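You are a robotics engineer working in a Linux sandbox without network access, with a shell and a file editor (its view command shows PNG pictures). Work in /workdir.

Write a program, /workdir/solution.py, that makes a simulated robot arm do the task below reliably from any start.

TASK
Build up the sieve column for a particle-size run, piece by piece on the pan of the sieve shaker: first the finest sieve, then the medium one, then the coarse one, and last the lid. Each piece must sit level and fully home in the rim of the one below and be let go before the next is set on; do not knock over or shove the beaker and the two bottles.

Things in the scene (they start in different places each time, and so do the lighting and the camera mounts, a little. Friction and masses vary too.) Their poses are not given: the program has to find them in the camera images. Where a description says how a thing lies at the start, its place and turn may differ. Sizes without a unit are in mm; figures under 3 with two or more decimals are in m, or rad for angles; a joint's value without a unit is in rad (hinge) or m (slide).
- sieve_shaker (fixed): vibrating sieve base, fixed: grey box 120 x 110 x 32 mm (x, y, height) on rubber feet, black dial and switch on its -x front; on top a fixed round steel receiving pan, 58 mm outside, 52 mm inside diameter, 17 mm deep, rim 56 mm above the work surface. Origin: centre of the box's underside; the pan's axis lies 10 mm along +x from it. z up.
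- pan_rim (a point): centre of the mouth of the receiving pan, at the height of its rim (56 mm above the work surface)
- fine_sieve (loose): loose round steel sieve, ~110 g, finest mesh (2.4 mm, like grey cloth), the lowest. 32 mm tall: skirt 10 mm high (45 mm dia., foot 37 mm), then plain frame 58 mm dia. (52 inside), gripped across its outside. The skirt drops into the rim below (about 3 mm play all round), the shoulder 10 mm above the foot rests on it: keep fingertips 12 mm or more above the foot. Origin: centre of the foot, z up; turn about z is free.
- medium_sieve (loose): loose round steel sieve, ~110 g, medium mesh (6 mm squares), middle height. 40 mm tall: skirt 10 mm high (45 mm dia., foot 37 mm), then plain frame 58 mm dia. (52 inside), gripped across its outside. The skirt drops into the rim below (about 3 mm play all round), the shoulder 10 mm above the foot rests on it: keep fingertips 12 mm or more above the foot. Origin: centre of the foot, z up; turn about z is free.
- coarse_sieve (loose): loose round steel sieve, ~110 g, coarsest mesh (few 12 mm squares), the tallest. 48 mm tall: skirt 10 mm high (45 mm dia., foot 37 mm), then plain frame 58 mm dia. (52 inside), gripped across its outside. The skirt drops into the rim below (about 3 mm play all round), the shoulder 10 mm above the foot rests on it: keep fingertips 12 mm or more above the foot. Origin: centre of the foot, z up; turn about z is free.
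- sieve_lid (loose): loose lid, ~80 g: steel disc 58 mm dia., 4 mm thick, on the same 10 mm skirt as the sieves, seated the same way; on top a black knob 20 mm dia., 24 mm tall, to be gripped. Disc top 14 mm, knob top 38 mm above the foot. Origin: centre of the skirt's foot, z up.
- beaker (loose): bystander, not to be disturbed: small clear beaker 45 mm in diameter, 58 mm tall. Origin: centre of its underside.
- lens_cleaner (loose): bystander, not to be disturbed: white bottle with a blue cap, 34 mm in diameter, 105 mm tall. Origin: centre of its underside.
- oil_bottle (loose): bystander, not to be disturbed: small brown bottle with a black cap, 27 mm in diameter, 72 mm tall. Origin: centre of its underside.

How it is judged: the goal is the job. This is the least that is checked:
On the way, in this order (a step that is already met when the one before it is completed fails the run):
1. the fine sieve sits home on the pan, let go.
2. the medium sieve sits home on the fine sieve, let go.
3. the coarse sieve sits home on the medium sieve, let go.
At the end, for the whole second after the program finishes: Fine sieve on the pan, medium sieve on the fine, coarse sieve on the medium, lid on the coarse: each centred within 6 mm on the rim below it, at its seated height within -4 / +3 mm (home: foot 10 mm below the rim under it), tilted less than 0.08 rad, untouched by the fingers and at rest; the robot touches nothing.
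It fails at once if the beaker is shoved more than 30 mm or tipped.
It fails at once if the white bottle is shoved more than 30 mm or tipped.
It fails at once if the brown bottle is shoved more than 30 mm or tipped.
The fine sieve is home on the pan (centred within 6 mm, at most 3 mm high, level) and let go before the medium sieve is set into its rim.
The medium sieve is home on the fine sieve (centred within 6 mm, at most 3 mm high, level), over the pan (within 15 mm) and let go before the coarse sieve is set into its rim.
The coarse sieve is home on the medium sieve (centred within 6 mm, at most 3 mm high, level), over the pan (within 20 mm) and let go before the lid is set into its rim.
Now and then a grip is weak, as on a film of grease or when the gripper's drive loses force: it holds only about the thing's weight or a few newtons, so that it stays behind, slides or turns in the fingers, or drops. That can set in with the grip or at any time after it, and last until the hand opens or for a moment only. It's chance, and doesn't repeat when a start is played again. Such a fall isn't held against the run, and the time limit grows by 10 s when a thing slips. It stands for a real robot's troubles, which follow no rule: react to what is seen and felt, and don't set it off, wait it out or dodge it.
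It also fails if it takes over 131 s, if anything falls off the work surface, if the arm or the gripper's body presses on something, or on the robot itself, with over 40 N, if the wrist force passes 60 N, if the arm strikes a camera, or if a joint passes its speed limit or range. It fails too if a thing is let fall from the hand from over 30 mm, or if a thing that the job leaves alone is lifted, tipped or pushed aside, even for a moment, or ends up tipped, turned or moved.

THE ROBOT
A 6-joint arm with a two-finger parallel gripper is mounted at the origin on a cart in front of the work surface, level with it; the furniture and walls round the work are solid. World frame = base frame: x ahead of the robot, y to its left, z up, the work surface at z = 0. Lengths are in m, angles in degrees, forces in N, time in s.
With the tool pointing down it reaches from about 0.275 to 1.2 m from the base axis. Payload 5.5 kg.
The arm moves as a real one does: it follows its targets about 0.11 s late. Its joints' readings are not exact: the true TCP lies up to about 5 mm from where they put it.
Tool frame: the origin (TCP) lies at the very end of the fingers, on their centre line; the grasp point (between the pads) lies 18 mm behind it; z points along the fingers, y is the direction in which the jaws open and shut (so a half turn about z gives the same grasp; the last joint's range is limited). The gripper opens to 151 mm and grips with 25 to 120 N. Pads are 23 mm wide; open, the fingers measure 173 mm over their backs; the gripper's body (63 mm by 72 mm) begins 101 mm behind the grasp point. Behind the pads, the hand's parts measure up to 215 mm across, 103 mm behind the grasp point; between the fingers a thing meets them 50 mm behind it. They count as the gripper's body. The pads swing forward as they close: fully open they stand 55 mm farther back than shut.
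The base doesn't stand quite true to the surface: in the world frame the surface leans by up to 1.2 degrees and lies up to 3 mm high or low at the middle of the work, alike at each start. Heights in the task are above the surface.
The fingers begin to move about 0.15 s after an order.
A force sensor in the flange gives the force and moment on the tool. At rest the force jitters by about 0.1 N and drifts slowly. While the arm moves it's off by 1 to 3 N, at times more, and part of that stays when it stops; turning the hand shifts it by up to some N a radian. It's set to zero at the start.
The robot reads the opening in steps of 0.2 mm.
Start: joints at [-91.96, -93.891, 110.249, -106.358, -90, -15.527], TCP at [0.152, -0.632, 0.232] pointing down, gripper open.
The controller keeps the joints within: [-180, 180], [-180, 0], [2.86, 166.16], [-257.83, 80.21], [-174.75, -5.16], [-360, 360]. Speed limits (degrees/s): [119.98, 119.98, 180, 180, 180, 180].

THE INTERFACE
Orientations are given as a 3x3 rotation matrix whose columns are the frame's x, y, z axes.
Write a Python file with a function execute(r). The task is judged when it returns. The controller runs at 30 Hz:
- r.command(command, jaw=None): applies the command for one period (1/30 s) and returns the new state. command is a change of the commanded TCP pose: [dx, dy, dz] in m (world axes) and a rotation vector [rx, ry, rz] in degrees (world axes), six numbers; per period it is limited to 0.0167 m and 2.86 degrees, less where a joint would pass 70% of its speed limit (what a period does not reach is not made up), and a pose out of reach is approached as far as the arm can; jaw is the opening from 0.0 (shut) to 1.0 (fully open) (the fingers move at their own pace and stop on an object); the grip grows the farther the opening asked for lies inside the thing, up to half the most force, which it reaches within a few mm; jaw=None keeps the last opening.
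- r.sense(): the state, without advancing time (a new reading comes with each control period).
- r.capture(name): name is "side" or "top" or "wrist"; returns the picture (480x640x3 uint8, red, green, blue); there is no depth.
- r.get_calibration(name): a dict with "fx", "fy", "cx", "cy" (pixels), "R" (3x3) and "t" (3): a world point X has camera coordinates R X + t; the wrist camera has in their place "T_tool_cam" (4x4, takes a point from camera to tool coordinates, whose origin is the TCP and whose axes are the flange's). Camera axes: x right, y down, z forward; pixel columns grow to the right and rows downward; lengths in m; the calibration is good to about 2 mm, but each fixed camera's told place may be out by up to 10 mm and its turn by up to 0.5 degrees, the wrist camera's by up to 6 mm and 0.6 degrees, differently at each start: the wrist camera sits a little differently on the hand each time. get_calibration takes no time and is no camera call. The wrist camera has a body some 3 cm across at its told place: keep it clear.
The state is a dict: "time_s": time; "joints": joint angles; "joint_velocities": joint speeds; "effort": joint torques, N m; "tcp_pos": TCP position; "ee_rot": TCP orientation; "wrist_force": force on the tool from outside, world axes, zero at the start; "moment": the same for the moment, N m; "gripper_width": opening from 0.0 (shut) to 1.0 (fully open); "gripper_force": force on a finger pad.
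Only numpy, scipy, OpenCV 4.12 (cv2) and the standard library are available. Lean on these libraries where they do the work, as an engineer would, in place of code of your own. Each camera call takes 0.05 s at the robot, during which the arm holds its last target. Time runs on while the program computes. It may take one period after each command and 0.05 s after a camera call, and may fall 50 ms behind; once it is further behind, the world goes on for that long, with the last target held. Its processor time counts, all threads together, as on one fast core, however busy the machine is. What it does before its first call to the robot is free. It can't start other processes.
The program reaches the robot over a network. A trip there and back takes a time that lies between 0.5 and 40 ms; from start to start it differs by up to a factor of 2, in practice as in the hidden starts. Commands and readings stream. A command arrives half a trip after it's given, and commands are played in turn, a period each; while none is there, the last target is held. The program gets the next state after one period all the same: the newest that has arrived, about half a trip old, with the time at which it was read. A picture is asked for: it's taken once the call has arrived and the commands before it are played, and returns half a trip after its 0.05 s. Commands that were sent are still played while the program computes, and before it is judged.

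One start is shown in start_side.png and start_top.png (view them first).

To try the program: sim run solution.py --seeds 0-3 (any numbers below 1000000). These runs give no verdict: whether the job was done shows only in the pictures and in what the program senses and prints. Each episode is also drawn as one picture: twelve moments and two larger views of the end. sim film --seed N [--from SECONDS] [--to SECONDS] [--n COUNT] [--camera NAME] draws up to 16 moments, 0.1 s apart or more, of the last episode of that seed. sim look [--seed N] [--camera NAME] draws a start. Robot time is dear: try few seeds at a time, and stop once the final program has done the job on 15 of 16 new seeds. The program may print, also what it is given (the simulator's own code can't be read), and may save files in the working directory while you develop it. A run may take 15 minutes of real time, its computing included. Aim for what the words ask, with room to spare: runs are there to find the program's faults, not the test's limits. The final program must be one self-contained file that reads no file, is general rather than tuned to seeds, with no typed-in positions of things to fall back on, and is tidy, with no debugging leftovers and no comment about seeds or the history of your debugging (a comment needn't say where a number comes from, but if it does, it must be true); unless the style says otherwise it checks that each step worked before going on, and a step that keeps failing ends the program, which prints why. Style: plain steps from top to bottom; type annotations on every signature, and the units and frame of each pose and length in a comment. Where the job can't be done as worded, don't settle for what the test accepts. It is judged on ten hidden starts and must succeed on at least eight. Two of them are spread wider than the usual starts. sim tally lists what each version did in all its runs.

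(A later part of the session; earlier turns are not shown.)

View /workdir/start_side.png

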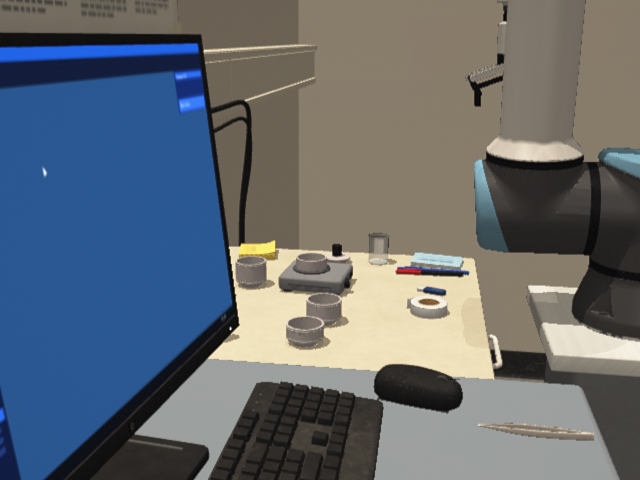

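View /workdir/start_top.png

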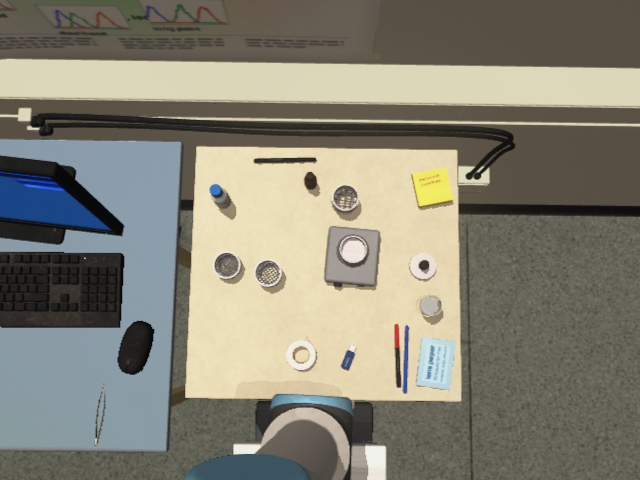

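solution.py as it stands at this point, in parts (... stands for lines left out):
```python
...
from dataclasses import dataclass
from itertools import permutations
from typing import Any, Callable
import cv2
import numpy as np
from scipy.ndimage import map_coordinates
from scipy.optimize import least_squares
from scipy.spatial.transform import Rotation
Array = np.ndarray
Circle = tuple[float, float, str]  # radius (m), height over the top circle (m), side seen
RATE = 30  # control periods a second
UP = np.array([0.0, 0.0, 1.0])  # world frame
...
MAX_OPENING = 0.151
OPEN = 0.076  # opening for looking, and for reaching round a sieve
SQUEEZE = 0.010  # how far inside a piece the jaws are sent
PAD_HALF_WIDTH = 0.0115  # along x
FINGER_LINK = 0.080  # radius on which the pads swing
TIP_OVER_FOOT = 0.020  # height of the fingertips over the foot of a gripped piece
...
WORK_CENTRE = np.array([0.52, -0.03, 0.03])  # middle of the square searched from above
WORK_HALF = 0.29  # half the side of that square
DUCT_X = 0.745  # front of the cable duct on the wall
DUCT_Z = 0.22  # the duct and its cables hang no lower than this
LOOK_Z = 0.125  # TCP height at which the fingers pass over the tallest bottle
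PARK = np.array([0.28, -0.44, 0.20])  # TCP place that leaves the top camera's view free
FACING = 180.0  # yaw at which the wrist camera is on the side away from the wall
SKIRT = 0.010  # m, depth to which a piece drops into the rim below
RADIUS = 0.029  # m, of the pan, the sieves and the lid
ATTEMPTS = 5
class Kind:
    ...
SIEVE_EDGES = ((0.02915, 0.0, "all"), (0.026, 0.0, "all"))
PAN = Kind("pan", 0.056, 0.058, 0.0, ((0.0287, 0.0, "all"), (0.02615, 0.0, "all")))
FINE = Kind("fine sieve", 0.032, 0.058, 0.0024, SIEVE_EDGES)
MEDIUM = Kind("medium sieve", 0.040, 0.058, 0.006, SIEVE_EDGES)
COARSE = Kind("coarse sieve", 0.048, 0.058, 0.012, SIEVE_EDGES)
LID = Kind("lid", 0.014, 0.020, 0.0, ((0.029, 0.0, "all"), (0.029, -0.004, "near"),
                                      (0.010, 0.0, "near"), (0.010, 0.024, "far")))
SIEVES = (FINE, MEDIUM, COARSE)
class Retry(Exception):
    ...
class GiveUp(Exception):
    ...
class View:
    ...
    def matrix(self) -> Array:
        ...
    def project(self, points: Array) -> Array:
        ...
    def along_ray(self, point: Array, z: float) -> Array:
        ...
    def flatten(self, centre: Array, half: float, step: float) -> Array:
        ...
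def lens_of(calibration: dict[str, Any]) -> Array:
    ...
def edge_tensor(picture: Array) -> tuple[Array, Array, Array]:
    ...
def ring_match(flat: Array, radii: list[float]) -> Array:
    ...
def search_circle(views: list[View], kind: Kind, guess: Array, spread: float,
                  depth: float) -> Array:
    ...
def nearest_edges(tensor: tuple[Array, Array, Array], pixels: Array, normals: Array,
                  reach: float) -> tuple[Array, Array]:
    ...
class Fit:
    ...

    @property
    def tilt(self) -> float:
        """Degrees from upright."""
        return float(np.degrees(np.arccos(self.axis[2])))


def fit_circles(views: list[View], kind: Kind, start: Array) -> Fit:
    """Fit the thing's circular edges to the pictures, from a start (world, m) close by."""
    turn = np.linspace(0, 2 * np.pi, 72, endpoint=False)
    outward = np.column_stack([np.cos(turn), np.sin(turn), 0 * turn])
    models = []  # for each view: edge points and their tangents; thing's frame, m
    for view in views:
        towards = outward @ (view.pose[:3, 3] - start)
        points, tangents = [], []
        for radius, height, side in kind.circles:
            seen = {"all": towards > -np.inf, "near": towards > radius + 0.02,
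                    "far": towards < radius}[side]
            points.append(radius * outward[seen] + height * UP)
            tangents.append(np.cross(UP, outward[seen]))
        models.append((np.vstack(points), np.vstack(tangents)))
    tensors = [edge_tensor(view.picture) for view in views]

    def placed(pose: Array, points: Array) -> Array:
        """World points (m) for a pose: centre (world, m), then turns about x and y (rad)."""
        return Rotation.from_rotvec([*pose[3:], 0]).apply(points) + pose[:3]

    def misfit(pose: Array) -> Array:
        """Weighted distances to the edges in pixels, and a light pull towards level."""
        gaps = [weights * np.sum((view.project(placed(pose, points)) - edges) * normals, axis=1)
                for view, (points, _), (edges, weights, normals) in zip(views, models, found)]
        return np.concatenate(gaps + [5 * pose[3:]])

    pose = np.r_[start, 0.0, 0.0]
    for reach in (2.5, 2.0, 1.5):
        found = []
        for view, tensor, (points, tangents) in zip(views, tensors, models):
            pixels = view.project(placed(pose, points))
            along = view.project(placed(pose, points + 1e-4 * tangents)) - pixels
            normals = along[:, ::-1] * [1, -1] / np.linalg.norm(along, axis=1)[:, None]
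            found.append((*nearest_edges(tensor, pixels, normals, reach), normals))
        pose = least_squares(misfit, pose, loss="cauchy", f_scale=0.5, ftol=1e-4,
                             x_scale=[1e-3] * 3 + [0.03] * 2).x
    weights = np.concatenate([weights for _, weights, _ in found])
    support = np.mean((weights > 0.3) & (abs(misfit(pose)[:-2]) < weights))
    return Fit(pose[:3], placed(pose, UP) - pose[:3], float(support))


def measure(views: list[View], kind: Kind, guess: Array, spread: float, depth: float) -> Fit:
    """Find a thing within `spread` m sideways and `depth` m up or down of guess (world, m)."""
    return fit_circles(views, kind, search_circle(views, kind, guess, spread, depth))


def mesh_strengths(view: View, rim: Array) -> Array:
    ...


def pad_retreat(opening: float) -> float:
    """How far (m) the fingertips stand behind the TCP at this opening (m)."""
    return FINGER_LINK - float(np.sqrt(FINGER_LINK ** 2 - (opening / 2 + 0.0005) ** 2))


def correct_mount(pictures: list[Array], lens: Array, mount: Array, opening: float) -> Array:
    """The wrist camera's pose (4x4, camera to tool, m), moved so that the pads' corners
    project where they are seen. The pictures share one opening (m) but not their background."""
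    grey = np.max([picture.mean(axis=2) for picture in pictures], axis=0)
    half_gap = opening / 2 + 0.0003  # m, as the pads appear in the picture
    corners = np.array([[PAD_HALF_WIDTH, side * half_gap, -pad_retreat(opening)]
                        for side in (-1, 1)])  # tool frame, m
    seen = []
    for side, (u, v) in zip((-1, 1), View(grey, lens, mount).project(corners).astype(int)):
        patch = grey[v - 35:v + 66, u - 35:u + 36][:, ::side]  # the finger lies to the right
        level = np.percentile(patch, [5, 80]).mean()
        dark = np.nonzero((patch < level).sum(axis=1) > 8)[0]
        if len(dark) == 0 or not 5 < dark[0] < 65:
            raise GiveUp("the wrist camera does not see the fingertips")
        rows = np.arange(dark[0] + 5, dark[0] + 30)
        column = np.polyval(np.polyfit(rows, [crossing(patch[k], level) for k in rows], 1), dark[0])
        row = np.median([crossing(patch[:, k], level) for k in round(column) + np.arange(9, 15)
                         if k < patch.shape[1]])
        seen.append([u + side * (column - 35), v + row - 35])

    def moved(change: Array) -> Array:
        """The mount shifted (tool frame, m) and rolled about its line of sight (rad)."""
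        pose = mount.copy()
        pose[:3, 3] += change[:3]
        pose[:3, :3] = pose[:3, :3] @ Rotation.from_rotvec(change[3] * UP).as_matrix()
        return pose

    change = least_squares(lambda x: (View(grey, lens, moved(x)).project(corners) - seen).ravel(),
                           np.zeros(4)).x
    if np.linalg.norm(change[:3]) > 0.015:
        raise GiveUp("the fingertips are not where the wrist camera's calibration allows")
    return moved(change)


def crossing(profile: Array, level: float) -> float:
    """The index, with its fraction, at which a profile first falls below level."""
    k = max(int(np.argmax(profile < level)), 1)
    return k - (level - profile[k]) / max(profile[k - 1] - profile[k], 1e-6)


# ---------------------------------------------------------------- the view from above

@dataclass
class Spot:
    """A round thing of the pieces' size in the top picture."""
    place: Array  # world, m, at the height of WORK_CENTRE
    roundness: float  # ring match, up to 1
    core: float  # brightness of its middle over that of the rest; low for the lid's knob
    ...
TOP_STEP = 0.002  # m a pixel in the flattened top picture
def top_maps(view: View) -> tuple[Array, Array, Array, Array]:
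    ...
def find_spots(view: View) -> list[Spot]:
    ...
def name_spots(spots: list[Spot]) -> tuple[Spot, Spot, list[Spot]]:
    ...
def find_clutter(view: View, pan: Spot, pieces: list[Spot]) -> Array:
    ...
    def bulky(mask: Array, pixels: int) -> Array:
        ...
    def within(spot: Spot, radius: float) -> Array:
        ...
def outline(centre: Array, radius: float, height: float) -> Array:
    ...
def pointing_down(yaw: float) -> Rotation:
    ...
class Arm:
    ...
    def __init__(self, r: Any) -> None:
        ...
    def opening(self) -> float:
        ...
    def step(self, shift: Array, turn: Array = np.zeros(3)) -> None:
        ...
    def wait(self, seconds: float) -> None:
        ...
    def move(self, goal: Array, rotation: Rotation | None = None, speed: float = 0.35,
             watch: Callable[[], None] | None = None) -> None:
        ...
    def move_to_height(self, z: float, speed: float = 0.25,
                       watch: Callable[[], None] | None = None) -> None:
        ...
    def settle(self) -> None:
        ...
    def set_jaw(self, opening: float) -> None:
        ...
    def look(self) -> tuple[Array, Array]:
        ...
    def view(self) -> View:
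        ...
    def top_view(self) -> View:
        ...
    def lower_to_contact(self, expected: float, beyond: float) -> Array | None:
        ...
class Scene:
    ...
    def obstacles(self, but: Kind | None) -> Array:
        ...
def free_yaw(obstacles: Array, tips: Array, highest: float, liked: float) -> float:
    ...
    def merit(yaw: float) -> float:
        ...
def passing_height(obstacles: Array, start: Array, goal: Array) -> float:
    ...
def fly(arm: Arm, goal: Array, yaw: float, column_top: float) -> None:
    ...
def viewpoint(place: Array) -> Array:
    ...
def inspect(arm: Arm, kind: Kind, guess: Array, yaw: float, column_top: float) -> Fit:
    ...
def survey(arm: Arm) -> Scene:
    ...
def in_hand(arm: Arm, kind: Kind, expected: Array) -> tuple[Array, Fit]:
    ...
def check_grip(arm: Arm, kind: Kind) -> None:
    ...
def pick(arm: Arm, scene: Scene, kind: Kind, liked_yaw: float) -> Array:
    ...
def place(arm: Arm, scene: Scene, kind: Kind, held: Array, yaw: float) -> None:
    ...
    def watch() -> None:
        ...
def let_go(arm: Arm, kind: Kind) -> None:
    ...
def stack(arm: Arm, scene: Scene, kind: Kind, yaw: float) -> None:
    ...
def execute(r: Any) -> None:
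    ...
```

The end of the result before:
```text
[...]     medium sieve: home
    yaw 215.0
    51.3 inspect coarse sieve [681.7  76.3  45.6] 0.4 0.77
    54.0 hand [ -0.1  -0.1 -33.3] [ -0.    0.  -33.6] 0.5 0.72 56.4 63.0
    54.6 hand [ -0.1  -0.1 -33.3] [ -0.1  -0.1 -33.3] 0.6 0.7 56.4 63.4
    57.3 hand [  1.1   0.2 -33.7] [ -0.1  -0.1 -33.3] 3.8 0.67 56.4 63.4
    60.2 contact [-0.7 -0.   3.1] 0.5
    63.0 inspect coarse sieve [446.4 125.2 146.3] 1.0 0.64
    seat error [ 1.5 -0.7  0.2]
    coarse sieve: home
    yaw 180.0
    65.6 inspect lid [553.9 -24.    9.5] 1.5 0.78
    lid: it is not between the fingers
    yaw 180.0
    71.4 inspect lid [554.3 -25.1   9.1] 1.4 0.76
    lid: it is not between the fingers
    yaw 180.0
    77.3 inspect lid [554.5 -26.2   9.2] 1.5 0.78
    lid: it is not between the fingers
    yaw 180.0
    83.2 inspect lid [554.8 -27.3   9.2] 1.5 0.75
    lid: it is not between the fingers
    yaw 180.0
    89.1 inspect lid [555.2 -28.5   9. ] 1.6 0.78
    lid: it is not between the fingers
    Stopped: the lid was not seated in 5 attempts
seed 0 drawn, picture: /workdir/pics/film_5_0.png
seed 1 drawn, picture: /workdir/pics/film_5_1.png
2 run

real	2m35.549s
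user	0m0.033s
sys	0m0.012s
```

```bash
cd /workdir; cat > rl.py <<'E'
import pickle, numpy as np, cv2
def load(k):
    f=open(f'logs/{k}.pkl','rb'); cal=pickle.load(f); S=[];P=[];Tp=[]
    while True:
        try: x=pickle.load(f)
        except Exception: break
        if x[0]=='s': S.append((x[1],x[2]))
        elif x[0]=='wrist': P.append((x[1],x[2]))
        else: Tp.append((x[1],x[2]))
    return cal,S,P,Tp
def tool(st):
    T=np.eye(4); T[:3,:3]=st['ee_rot']; T[:3,3]=st['tcp_pos']; return T
def tile(L,n,name='m.png'):
    L=list(L)+[0*L[0]]*(-len(L)%n); cv2.imwrite(name,np.vstack([np.hstack(L[i:i+n]) for i in range(0,len(L),n)])[...,::-1])
def crop(st,im,z=2):
    c=cv2.resize(im[140:360,175:395],None,fx=z,fy=z,interpolation=cv2.INTER_CUBIC); cv2.putText(c,f"{st['time_s']:.1f}",(3,16),0,.6,(255,0,0),2); return c
E
python3 -c "
from rl import *
c,S,P,_=load(33704); mx=np.max([p[1] for p in P],0)
L=[crop(P[0][0],mx)]
c,S,P,_=load(56470)
L+=[crop(*p) for p in P if p[0]['gripper_force']>5]+[crop(*p) for p in P if 48<p[0]['time_s']<49 or 62.5<p[0]['time_s']<63.2]
tile(L,4)
for s,j in S:
    t=s['time_s']
    if 13.9<t<17 or 20.3<t<21.6 or 67.2<t<68.4: print(round(t,2),round(j*151),round(s['gripper_width']*151,1),round(s['gripper_force'],1),(s['tcp_pos']*1e3).round(1),s['wrist_force'].round(1))
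" | awk 'NR%2'
```

View /workdir/m.png

```text
13.93 76 75.9 0.0 [530.3 212.9  14.5] [-9.1  2.7 -0.4]
13.99 76 75.9 0.0 [530.4 212.9  14.2] [-8.8  2.5  0.1]
14.06 48 75.9 0.0 [530.5 212.9  14.2] [-8.9  2.6  0. ]
14.12 48 75.9 0.0 [530.5 212.9  14.2] [-8.9  2.7  0.2]
14.19 48 75.9 0.0 [530.5 212.9  14.2] [-9.1  2.6  0.4]
14.26 48 71.0 0.0 [530.5 213.   14.2] [-9.   2.4  0. ]
14.32 48 60.4 0.0 [530.5 212.9  14.2] [-9.   2.7  0.1]
14.39 48 54.2 63.8 [531.4 213.   15. ] [-9.4  2.7  8.9]
14.46 48 54.2 63.8 [531.4 213.   14.9] [-9.7  2.4  9.4]
14.53 48 54.2 63.8 [531.4 213.   14.9] [-9.8  2.4  9.4]
14.59 48 54.2 63.8 [531.4 213.   14.9] [-9.6  2.4  9.5]
14.66 48 54.2 63.8 [531.4 213.   14.9] [-9.7  2.4  9.4]
14.72 48 54.2 63.8 [531.4 213.   14.9] [-9.7  2.4  9.4]
14.95 48 54.2 63.8 [531.4 213.   14.9] [-9.5  2.4  9.5]
15.02 48 54.2 63.1 [531.1 213.   15.1] [-8.6  2.  -0.6]
15.08 48 54.2 63.2 [530.4 212.9  16.4] [-9.1  2.1 -1.6]
15.15 48 54.2 63.2 [530.3 212.9  19.4] [-9.2  2.  -0.7]
15.22 48 54.2 63.2 [530.6 213.   21.5] [-9.1  2.6 -0.9]
15.28 48 54.2 63.2 [530.6 213.   22.1] [-9.   2.6 -1.4]
15.5 48 54.2 63.2 [530.4 212.9  22.2] [-8.8  2.4 -1.4]
15.57 48 54.2 63.2 [530.4 212.9  22.2] [-8.9  2.5 -1.8]
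15.63 48 54.2 64.5 [530.2 212.9  23.5] [-9.2  2.2 -3.2]
15.7 48 56.2 11.3 [529.9 212.9  28.5] [-9.5  1.7 -3.8]
15.77 48 56.4 7.6 [529.9 212.9  37.9] [-8.9  3.2 -3.8]
15.83 76 53.6 69.2 [530.1 212.9  50.3] [-8.8  2.  -1.9]
15.9 76 53.6 69.2 [530.6 213.   63.3] [-9.1  2.5  1.2]
15.97 76 53.6 69.2 [531.3 213.   70.6] [-8.8  2.2  1.9]
16.03 76 58.6 0.0 [531.  213.   72.4] [-9.7  2.2  0.5]
16.1 76 69.3 0.0 [530.7 213.   72.7] [-9.1  2.1  0.3]
16.17 76 75.9 0.0 [530.6 213.   72.7] [-8.9  2.4  0. ]
16.23 76 75.9 0.0 [530.6 212.9  72.6] [-9.1  2.3 -0. ]
16.3 76 75.9 0.0 [530.5 212.9  72.6] [-9.   2.4 -0.1]
16.37 76 75.9 0.0 [530.5 212.9  72.6] [-9.1  2.2 -0. ]
16.43 76 75.9 0.0 [530.4 212.9  73. ] [-9.   2.4 -1. ]
16.5 76 75.9 0.0 [530.1 212.9  76. ] [-9.2  2.3 -2.4]
16.57 76 75.9 0.0 [530.  212.9  83.2] [-9.6  2.4 -2.3]
16.63 76 75.9 0.0 [530.2 212.9  94. ] [-8.8  2.6 -1.1]
16.7 76 75.9 0.0 [530.5 212.9 105.8] [-8.8  2.7  0.2]
16.77 76 75.9 0.0 [530.8 213.  116.1] [-8.8  2.3  1.5]
16.83 76 75.9 0.0 [531.  213.1 122.5] [-8.7  2.7  1.1]
16.9 76 75.9 0.0 [531.  214.5 124.7] [-8.5  0.8  0.3]
16.97 76 75.9 0.0 [530.8 219.3 125.1] [-9.1  0.2  1.2]
20.37 48 60.4 0.0 [539.3 201.9  13.9] [-9.   2.3 -0.1]
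20.43 48 54.2 63.7 [540.2 201.9  14.7] [-9.9  2.6  9.6]
20.5 48 54.2 63.7 [540.1 202.   14.6] [-9.7  2.2 10.1]
20.57 48 54.2 63.7 [540.1 202.   14.6] [-9.7  2.1 10. ]
20.63 48 54.2 63.7 [540.1 202.   14.6] [-9.6  2.2 10.1]
20.7 48 54.2 63.7 [540.1 202.   14.6] [-9.7  2.2 10.1]
20.77 48 54.2 63.7 [540.1 201.9  14.6] [-9.6  2.1 10.2]
20.98 48 56.4 7.0 [539.4 201.9  14. ] [-8.6  2.5  0.7]
21.05 48 56.4 6.3 [539.2 201.9  14.2] [-8.8  2.4 -1.2]
21.12 48 56.4 6.0 [539.  201.9  16. ] [-9.   2.6 -1.4]
21.18 48 53.8 66.3 [539.2 201.9  19.1] [-8.8  2.1 -0.7]
21.25 48 53.8 65.6 [539.4 201.9  21.2] [-9.   2.5 -0.7]
21.32 48 53.8 65.7 [539.4 201.9  21.8] [-9.2  2.6 -0.7]
21.53 76 53.8 65.7 [539.2 201.9  21.8] [-9.2  2.7 -0.8]
67.22 38 38.1 0.0 [553.7 -23.9  19.1] [-8.5  2.3 -0. ]
67.28 38 38.1 0.0 [553.7 -23.9  16.3] [-9.2  2.6  0.2]
67.35 38 38.1 0.0 [553.7 -23.9  15.1] [-9.1  2.2 -0.2]
67.42 38 38.1 0.0 [553.8 -23.9  14.8] [-9.1  2.2  0.4]
67.48 10 38.1 0.0 [553.8 -23.9  14.8] [-9.1  2.3  0.3]
67.55 10 38.1 0.0 [553.9 -23.9  14.8] [-9.   2.1  0.3]
67.62 10 37.4 0.0 [553.9 -24.   14.8] [-9.1  2.2  0.2]
67.68 10 27.7 0.0 [553.9 -24.   14.8] [-9.2  2.2  0.1]
67.75 10 17.7 33.9 [554.  -24.   14.9] [-17.   3.  25.]
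67.82 10 15.7 60.9 [554.5 -24.2  15.4] [-9.7  2.6  9. ]
67.88 10 15.7 60.9 [554.5 -24.2  15.4] [-9.8  2.7  9.1]
67.95 38 15.7 60.9 [554.5 -24.2  15.4] [-9.8  2.7  9.1]
68.02 38 15.7 60.9 [554.5 -24.2  15.4] [-9.9  2.7  8.9]
68.08 38 15.7 60.9 [554.5 -24.2  15.4] [-9.6  2.7  9.1]
68.15 38 20.8 0.0 [554.2 -24.1  15.1] [-8.8  2.6  0.2]
68.22 38 31.4 0.0 [553.9 -24.   14.9] [-8.6  2.6  0.4]
68.28 38 37.8 0.0 [553.9 -24.   14.8] [-8.8  2.7  0.3]
68.35 38 38.1 0.0 [553.9 -24.   14.8] [-8.7  2.7  0.3]
```

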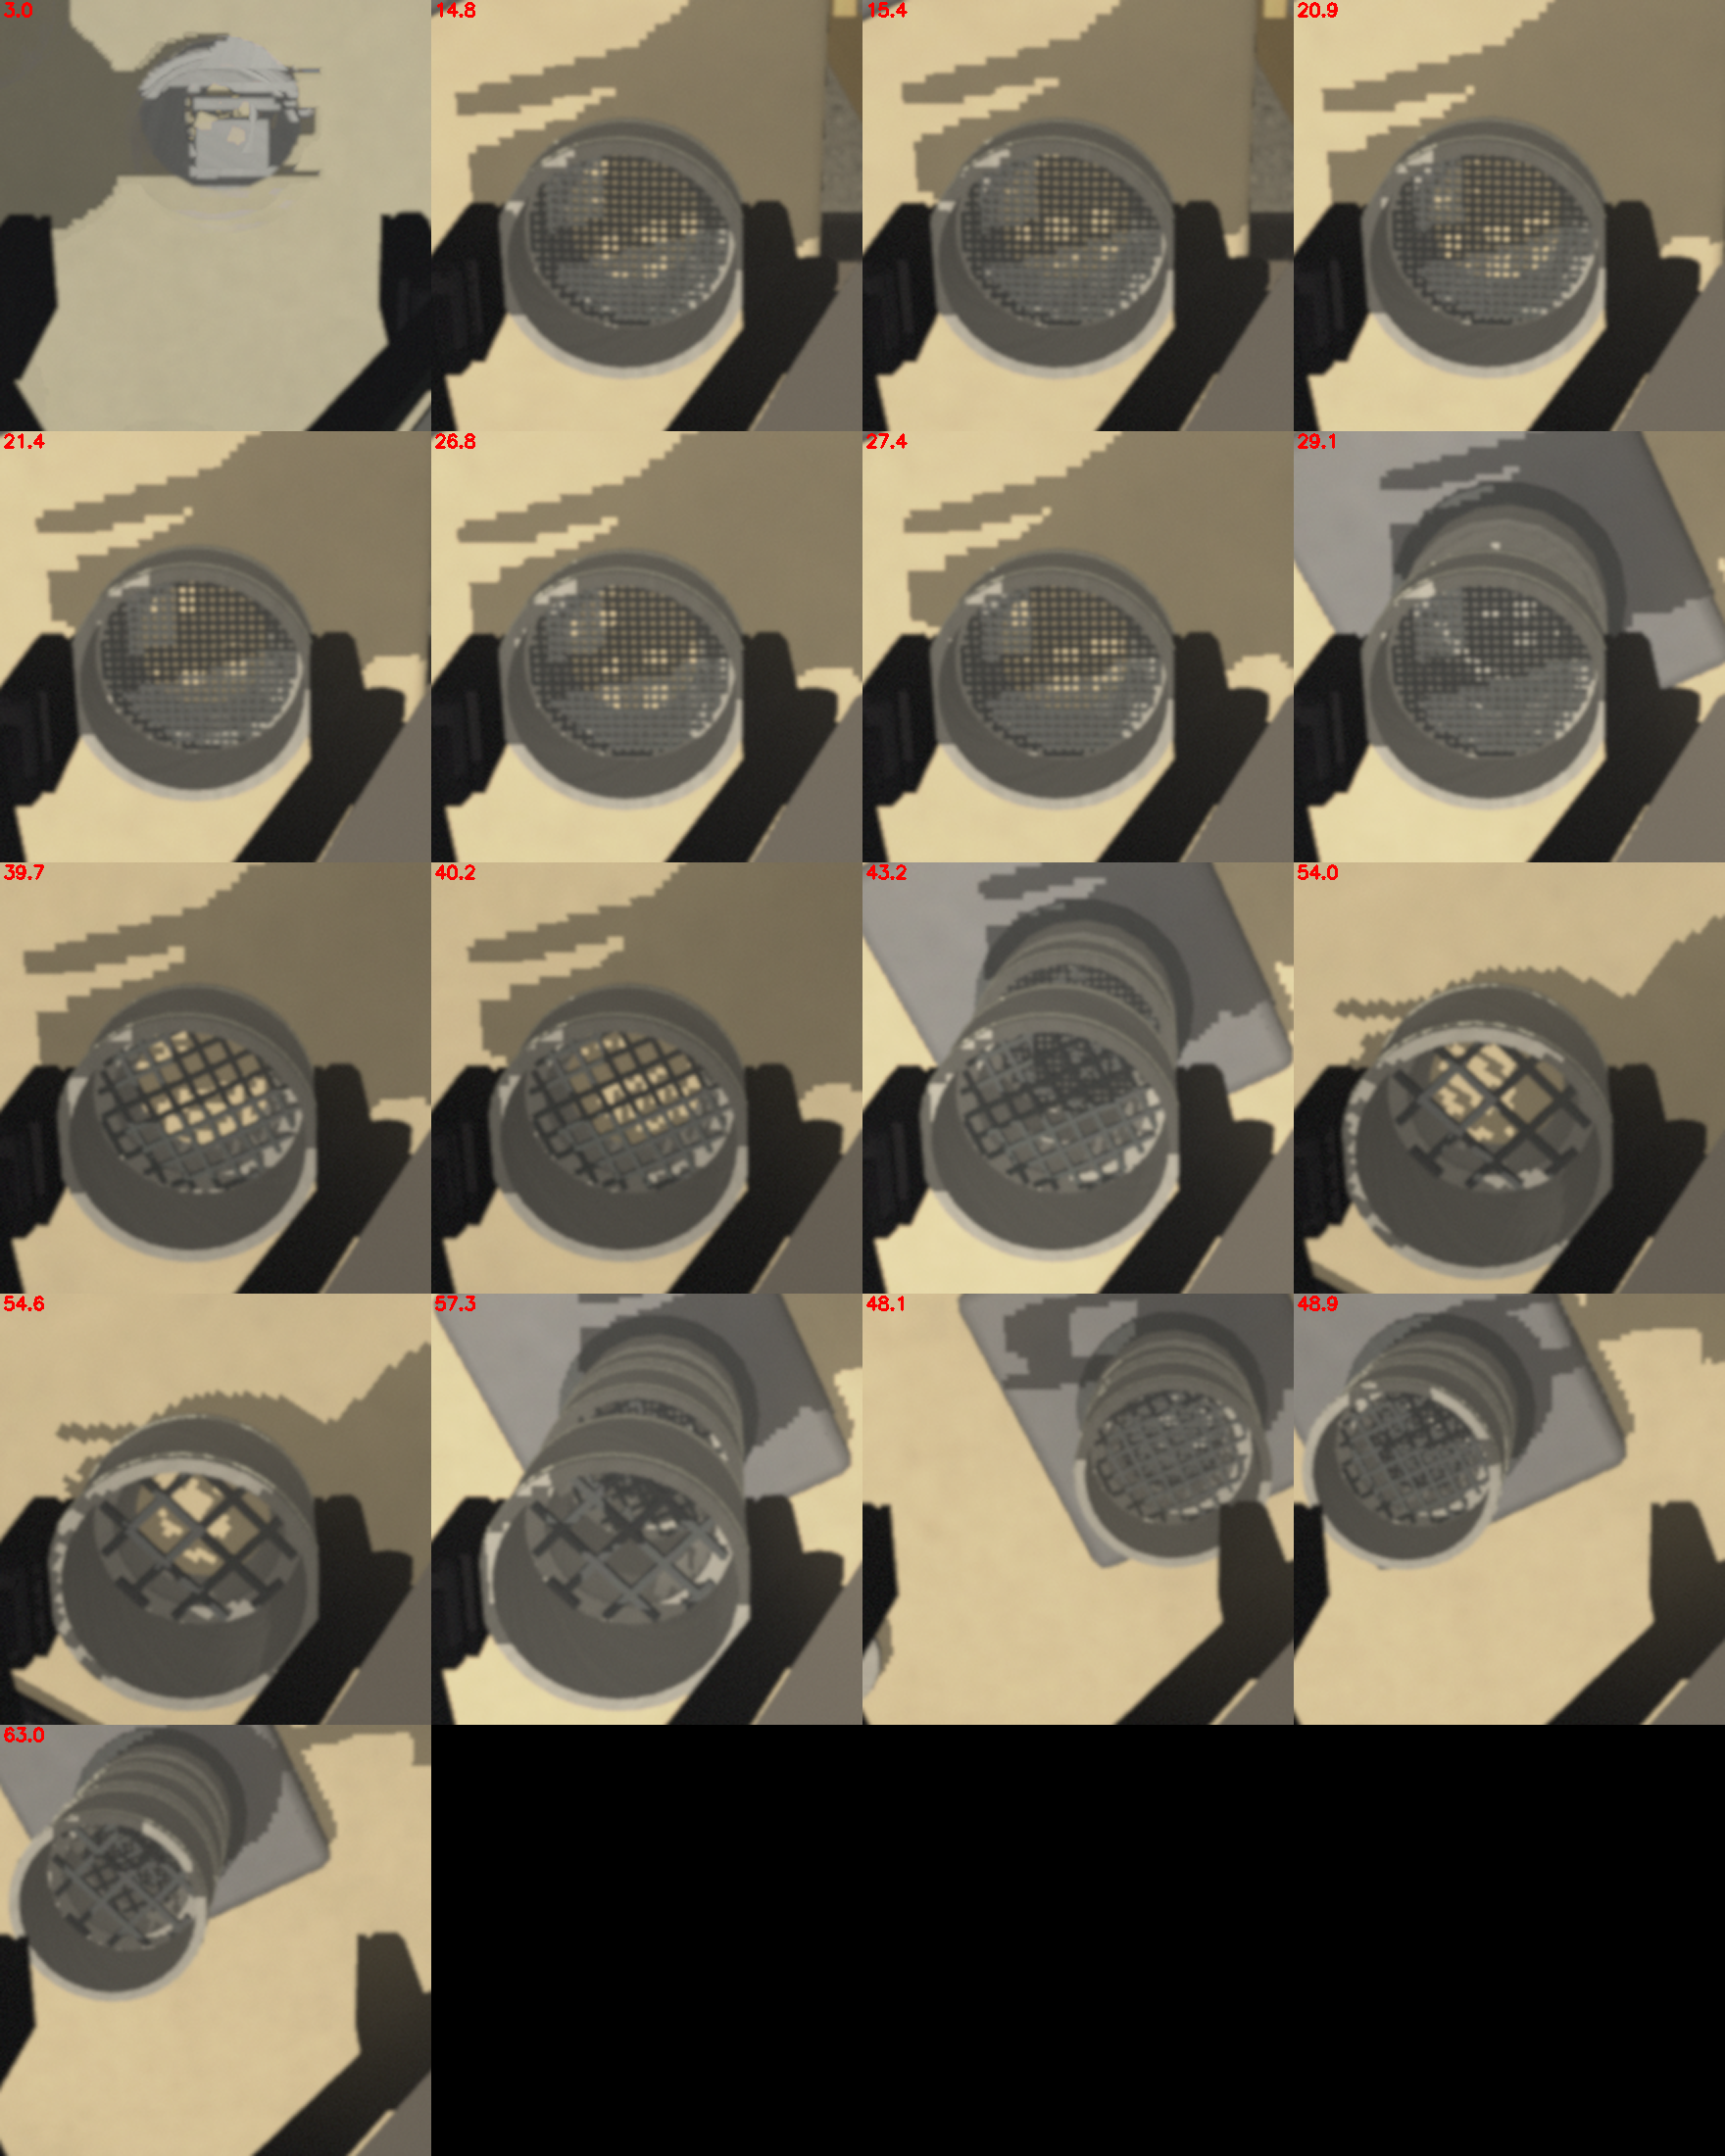

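```bash
cd /workdir; python3 - <<'E'
s=open('solution.py').read()
i=s.index("def correct_mount"); j=s.index("# ---------------------------------------------------------------- the view from above")
s=s[:i]+'''def correct_mount(pictures: list[Array], lens: Array, mount: Array, opening: float) -> Array:
    """The wrist camera's pose (4x4, camera to tool, m), moved so that the pads' edges project
    where they are seen. The pictures share one opening (m) but not their background."""
    picture = np.mean(pictures, axis=0).astype(np.float32)
    shade = cv2.GaussianBlur(np.log(picture.mean(axis=2) + 4), (0, 0), 1)
    slope = np.dstack(np.gradient(shade)[::-1])
    half_gap = opening / 2 + 0.0003  # m, as the pads appear in the picture
    face = [[x, half_gap] for x in np.linspace(-0.009, 0.009, 16)]  # tool x, y; m
    end = [[PAD_HALF_WIDTH, half_gap + y] for y in np.linspace(0.0045, 0.0075, 8)]
    finger = np.column_stack([face + end, np.full(24, -pad_retreat(opening))])  # tool frame, m
    inward = np.array([[1.0, 0.0]] * 16 + [[0.0, 1.0]] * 8)  # picture directions into the finger
    points = np.vstack([finger, finger * [1, -1, 1]])
    normals = np.vstack([inward, inward * [-1, 1]])

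    pixels = View(picture, lens, mount).project(points)
    shifts = np.mgrid[-28:29, -28:29].reshape(2, -1).T
    for one in (np.s_[:24], np.s_[24:]):
        tried = np.round(pixels[one] + shifts[:, None]).astype(int)
        darkening = -np.sum(slope[tried[..., 1], tried[..., 0]] * normals[one], axis=2)
        score = np.minimum(darkening[:, :16].mean(axis=1), darkening[:, 16:].mean(axis=1))
        score += darkening.mean(axis=1)
        pixels[one] += shifts[score.argmax()]
    edges, weights = nearest_edges(edge_tensor(picture), pixels, normals, 2.5)

    def moved(change: Array) -> Array:
        """The mount shifted (tool frame, m) and rolled about its line of sight (rad)."""
        pose = mount.copy()
        pose[:3, 3] += change[:3]
        pose[:3, :3] = pose[:3, :3] @ Rotation.from_rotvec(change[3] * UP).as_matrix()
        return pose

    def misfit(change: Array) -> Array:
        """Weighted distances to the edges, pixels."""
        gaps = View(picture, lens, moved(change)).project(points) - edges
        return weights * np.sum(gaps * normals, axis=1)

    change = least_squares(misfit, np.zeros(4)).x
    if weights.mean() < 0.5 or np.linalg.norm(change[:3]) > 0.015:
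        raise GiveUp("the wrist camera does not show the fingertips where they should be")
    return moved(change)


'''+s[j:]
s=s.replace('def fit_circles(views: list[View], kind: Kind, start: Array) -> Fit:','def fit_circles(views: list[View], kind: Kind, start: Array, level: bool) -> Fit:')
s=s.replace('[5 * pose[3:]]','[(1000 if level else 10) * pose[3:]]').replace('depth: float) -> Fit:','depth: float,\n            level: bool) -> Fit:').replace('spread, depth))','spread, depth), level)')
open('solution.py','w').write(s)
E
cat > t5.py <<'E'
from solution import *; from rl import *; import dataclasses as dc
np.set_printoptions(precision=1,suppress=True,linewidth=200)
for k in (33704,56470):
    c,S,P,_=load(k); K=lens_of(c['wrist']); M0=c['wrist']['T_tool_cam']
    M=correct_mount([p[1] for p in P[:5]],K,M0,P[4][0]['gripper_width']*.151); print((M-M0)[:3,3]*1e3)
H=[p for p in P if p[0]['gripper_force']>5]
kinds=[FINE]*7+[MEDIUM]*3+[COARSE]*3
def variants(k):
    d=-(k.height-.01)
    return [k.circles,((.02915,0,'far'),(.026,0,'all')),((.02915,0,'far'),(.026,0,'all'),(.0295,d+.0005,'near'))]
L=[]
for (st,im),k in zip(H,kinds):
    v=View(im,K,tool(st)@M); R=st['ee_rot']; t=st['tcp_pos']; g=t+[0,0,k.height-.0145]
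    s0=search_circle([v],k,g,.008,.009); out=[]
    for cs in variants(k):
        for lv in (True,False):
            f=fit_circles([v],dc.replace(k,circles=cs),s0,lv); out.append(f"{R.T@(f.centre-t)*1e3} {f.tilt:.1f} {f.support:.2f}")
    print(round(st['time_s'],1),' | '.join(out))
    f=fit_circles([v],dc.replace(k,circles=variants(k)[1]),s0,True)
    z=cv2.resize(np.clip((im[180:340,210:370]-40.)*2,0,255).astype(np.uint8),None,fx=4,fy=4,interpolation=cv2.INTER_CUBIC); A=np.linspace(0,6.283,60)
    for r,d,_ in variants(k)[2]:
        for p in v.project(f.centre+np.c_[r*np.cos(A),r*np.sin(A),0*A+d]): cv2.circle(z,tuple(np.round((p-[210,180]+.5)*4-.5).astype(int)),1,(255,0,0),-1)
    L.append(z)
tile([L[i] for i in (0,6,7,9,10,12)],3)
E
python3 t5.py
```

View /workdir/m.png

```text
[ 2.4 -0.2  2.7]
[1.7 5.2 1.5]
14.8 [  0.6  -0.  -17.6] 0.0 0.65 | [  0.6  -0.  -17.5] 0.4 0.66 | [  0.5  -0.  -17.5] 0.0 0.74 | [  0.5  -0.  -17.4] 0.2 0.73 | [  0.4  -0.  -17.3] 0.0 0.63 | [  0.3  -0.1 -16.8] 0.9 0.63
15.4 [  0.6  -0.  -17.5] 0.0 0.67 | [  0.5  -0.  -17.3] 0.3 0.68 | [  0.6  -0.  -17.5] 0.0 0.74 | [  0.6  -0.  -17.4] 0.3 0.75 | [  0.4  -0.1 -17.1] 0.0 0.62 | [  0.1  -0.1 -16.2] 1.3 0.66
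20.9 [  0.8  -0.  -17.7] 0.0 0.67 | [  1.8   0.3 -18. ] 3.7 0.68 | [  0.7  -0.  -17.6] 0.0 0.72 | [  0.7  -0.  -17.4] 0.2 0.74 | [  0.7  -0.  -17.4] 0.0 0.61 | [ -0.1  -0.2 -15.3] 2.2 0.70
21.4 [  0.7  -0.  -13.4] 0.0 0.65 | [  1.5   0.2 -13.2] 4.3 0.64 | [  0.6  -0.  -13.2] 0.0 0.74 | [  0.5  -0.1 -12.9] 0.4 0.74 | [  0.4  -0.1 -12.9] 0.0 0.62 | [ -0.3  -0.2 -10.7] 2.5 0.74
26.8 [  0.7  -0.  -17.7] 0.0 0.68 | [  1.7   0.3 -18. ] 3.8 0.65 | [  0.6  -0.  -17.5] 0.0 0.74 | [  0.6  -0.  -17.5] 0.2 0.73 | [  0.5  -0.1 -17.4] 0.0 0.62 | [  0.1  -0.1 -16.1] 1.3 0.67
27.4 [  0.8  -0.  -17.8] 0.0 0.71 | [  1.7   0.3 -17.9] 3.8 0.64 | [  0.7  -0.  -17.7] 0.0 0.78 | [  0.7  -0.1 -17.7] 0.1 0.78 | [  0.5  -0.1 -17.3] 0.0 0.67 | [  0.3  -0.2 -16.6] 1.0 0.67
29.1 [  0.7  -0.1 -17.6] 0.0 0.67 | [  1.8   0.3 -18. ] 3.8 0.67 | [  0.6  -0.1 -17.5] 0.0 0.75 | [  0.6  -0.1 -17.6] 0.1 0.75 | [  0.6  -0.1 -17.6] 0.0 0.64 | [  0.7  -0.1 -17.7] 0.2 0.64
39.7 [ -0.2   0.  -25.8] 0.0 0.65 | [  0.9   0.4 -26.4] 3.0 0.65 | [ -0.2   0.  -25.7] 0.0 0.75 | [ -0.2   0.  -25.9] 0.3 0.75 | [ -0.5  -0.1 -25.2] 0.0 0.65 | [ -0.7  -0.1 -24.3] 1.4 0.72
40.2 [ -0.1   0.  -25.7] 0.0 0.67 | [  0.9   0.3 -26.3] 2.9 0.67 | [ -0.2   0.  -25.5] 0.0 0.76 | [ -0.2   0.  -25.7] 0.2 0.75 | [ -0.4  -0.  -25.2] 0.0 0.66 | [ -0.7  -0.1 -24.2] 1.4 0.70
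43.2 [  1.9   0.6 -29. ] 0.0 0.58 | [  0.9   0.4 -26.3] 2.8 0.64 | [ -0.3   0.  -25.4] 0.0 0.78 | [ -0.2   0.  -25.8] 0.6 0.77 | [ -0.4  -0.  -25.2] 0.0 0.75 | [ -0.4  -0.  -25.2] 0.1 0.75
54.0 [ -0.1  -0.1 -33.4] 0.0 0.70 | [ -0.1  -0.1 -33.3] 0.4 0.72 | [  0.   -0.  -33.6] 0.0 0.77 | [ -0.1  -0.1 -33.3] 0.5 0.76 | [ -0.   -0.  -33.6] 0.0 0.64 | [ -0.2  -0.1 -32.9] 0.9 0.67
54.6 [ -0.1  -0.1 -33.3] 0.0 0.69 | [ -0.1  -0.1 -33.3] 0.5 0.70 | [  0.   -0.  -33.5] 0.0 0.72 | [ -0.1  -0.  -33.2] 0.4 0.72 | [ -0.1  -0.  -33.3] 0.0 0.65 | [ -0.2  -0.  -33. ] 0.9 0.67
57.3 [  0.1  -0.  -33.7] 0.0 0.69 | [  1.1   0.2 -33.7] 3.8 0.67 | [ -0.   -0.  -33.5] 0.0 0.77 | [ -0.1  -0.  -33.3] 0.2 0.76 | [ -0.2  -0.1 -33.2] 0.0 0.72 | [ -0.2  -0.  -33.1] 0.4 0.71
```

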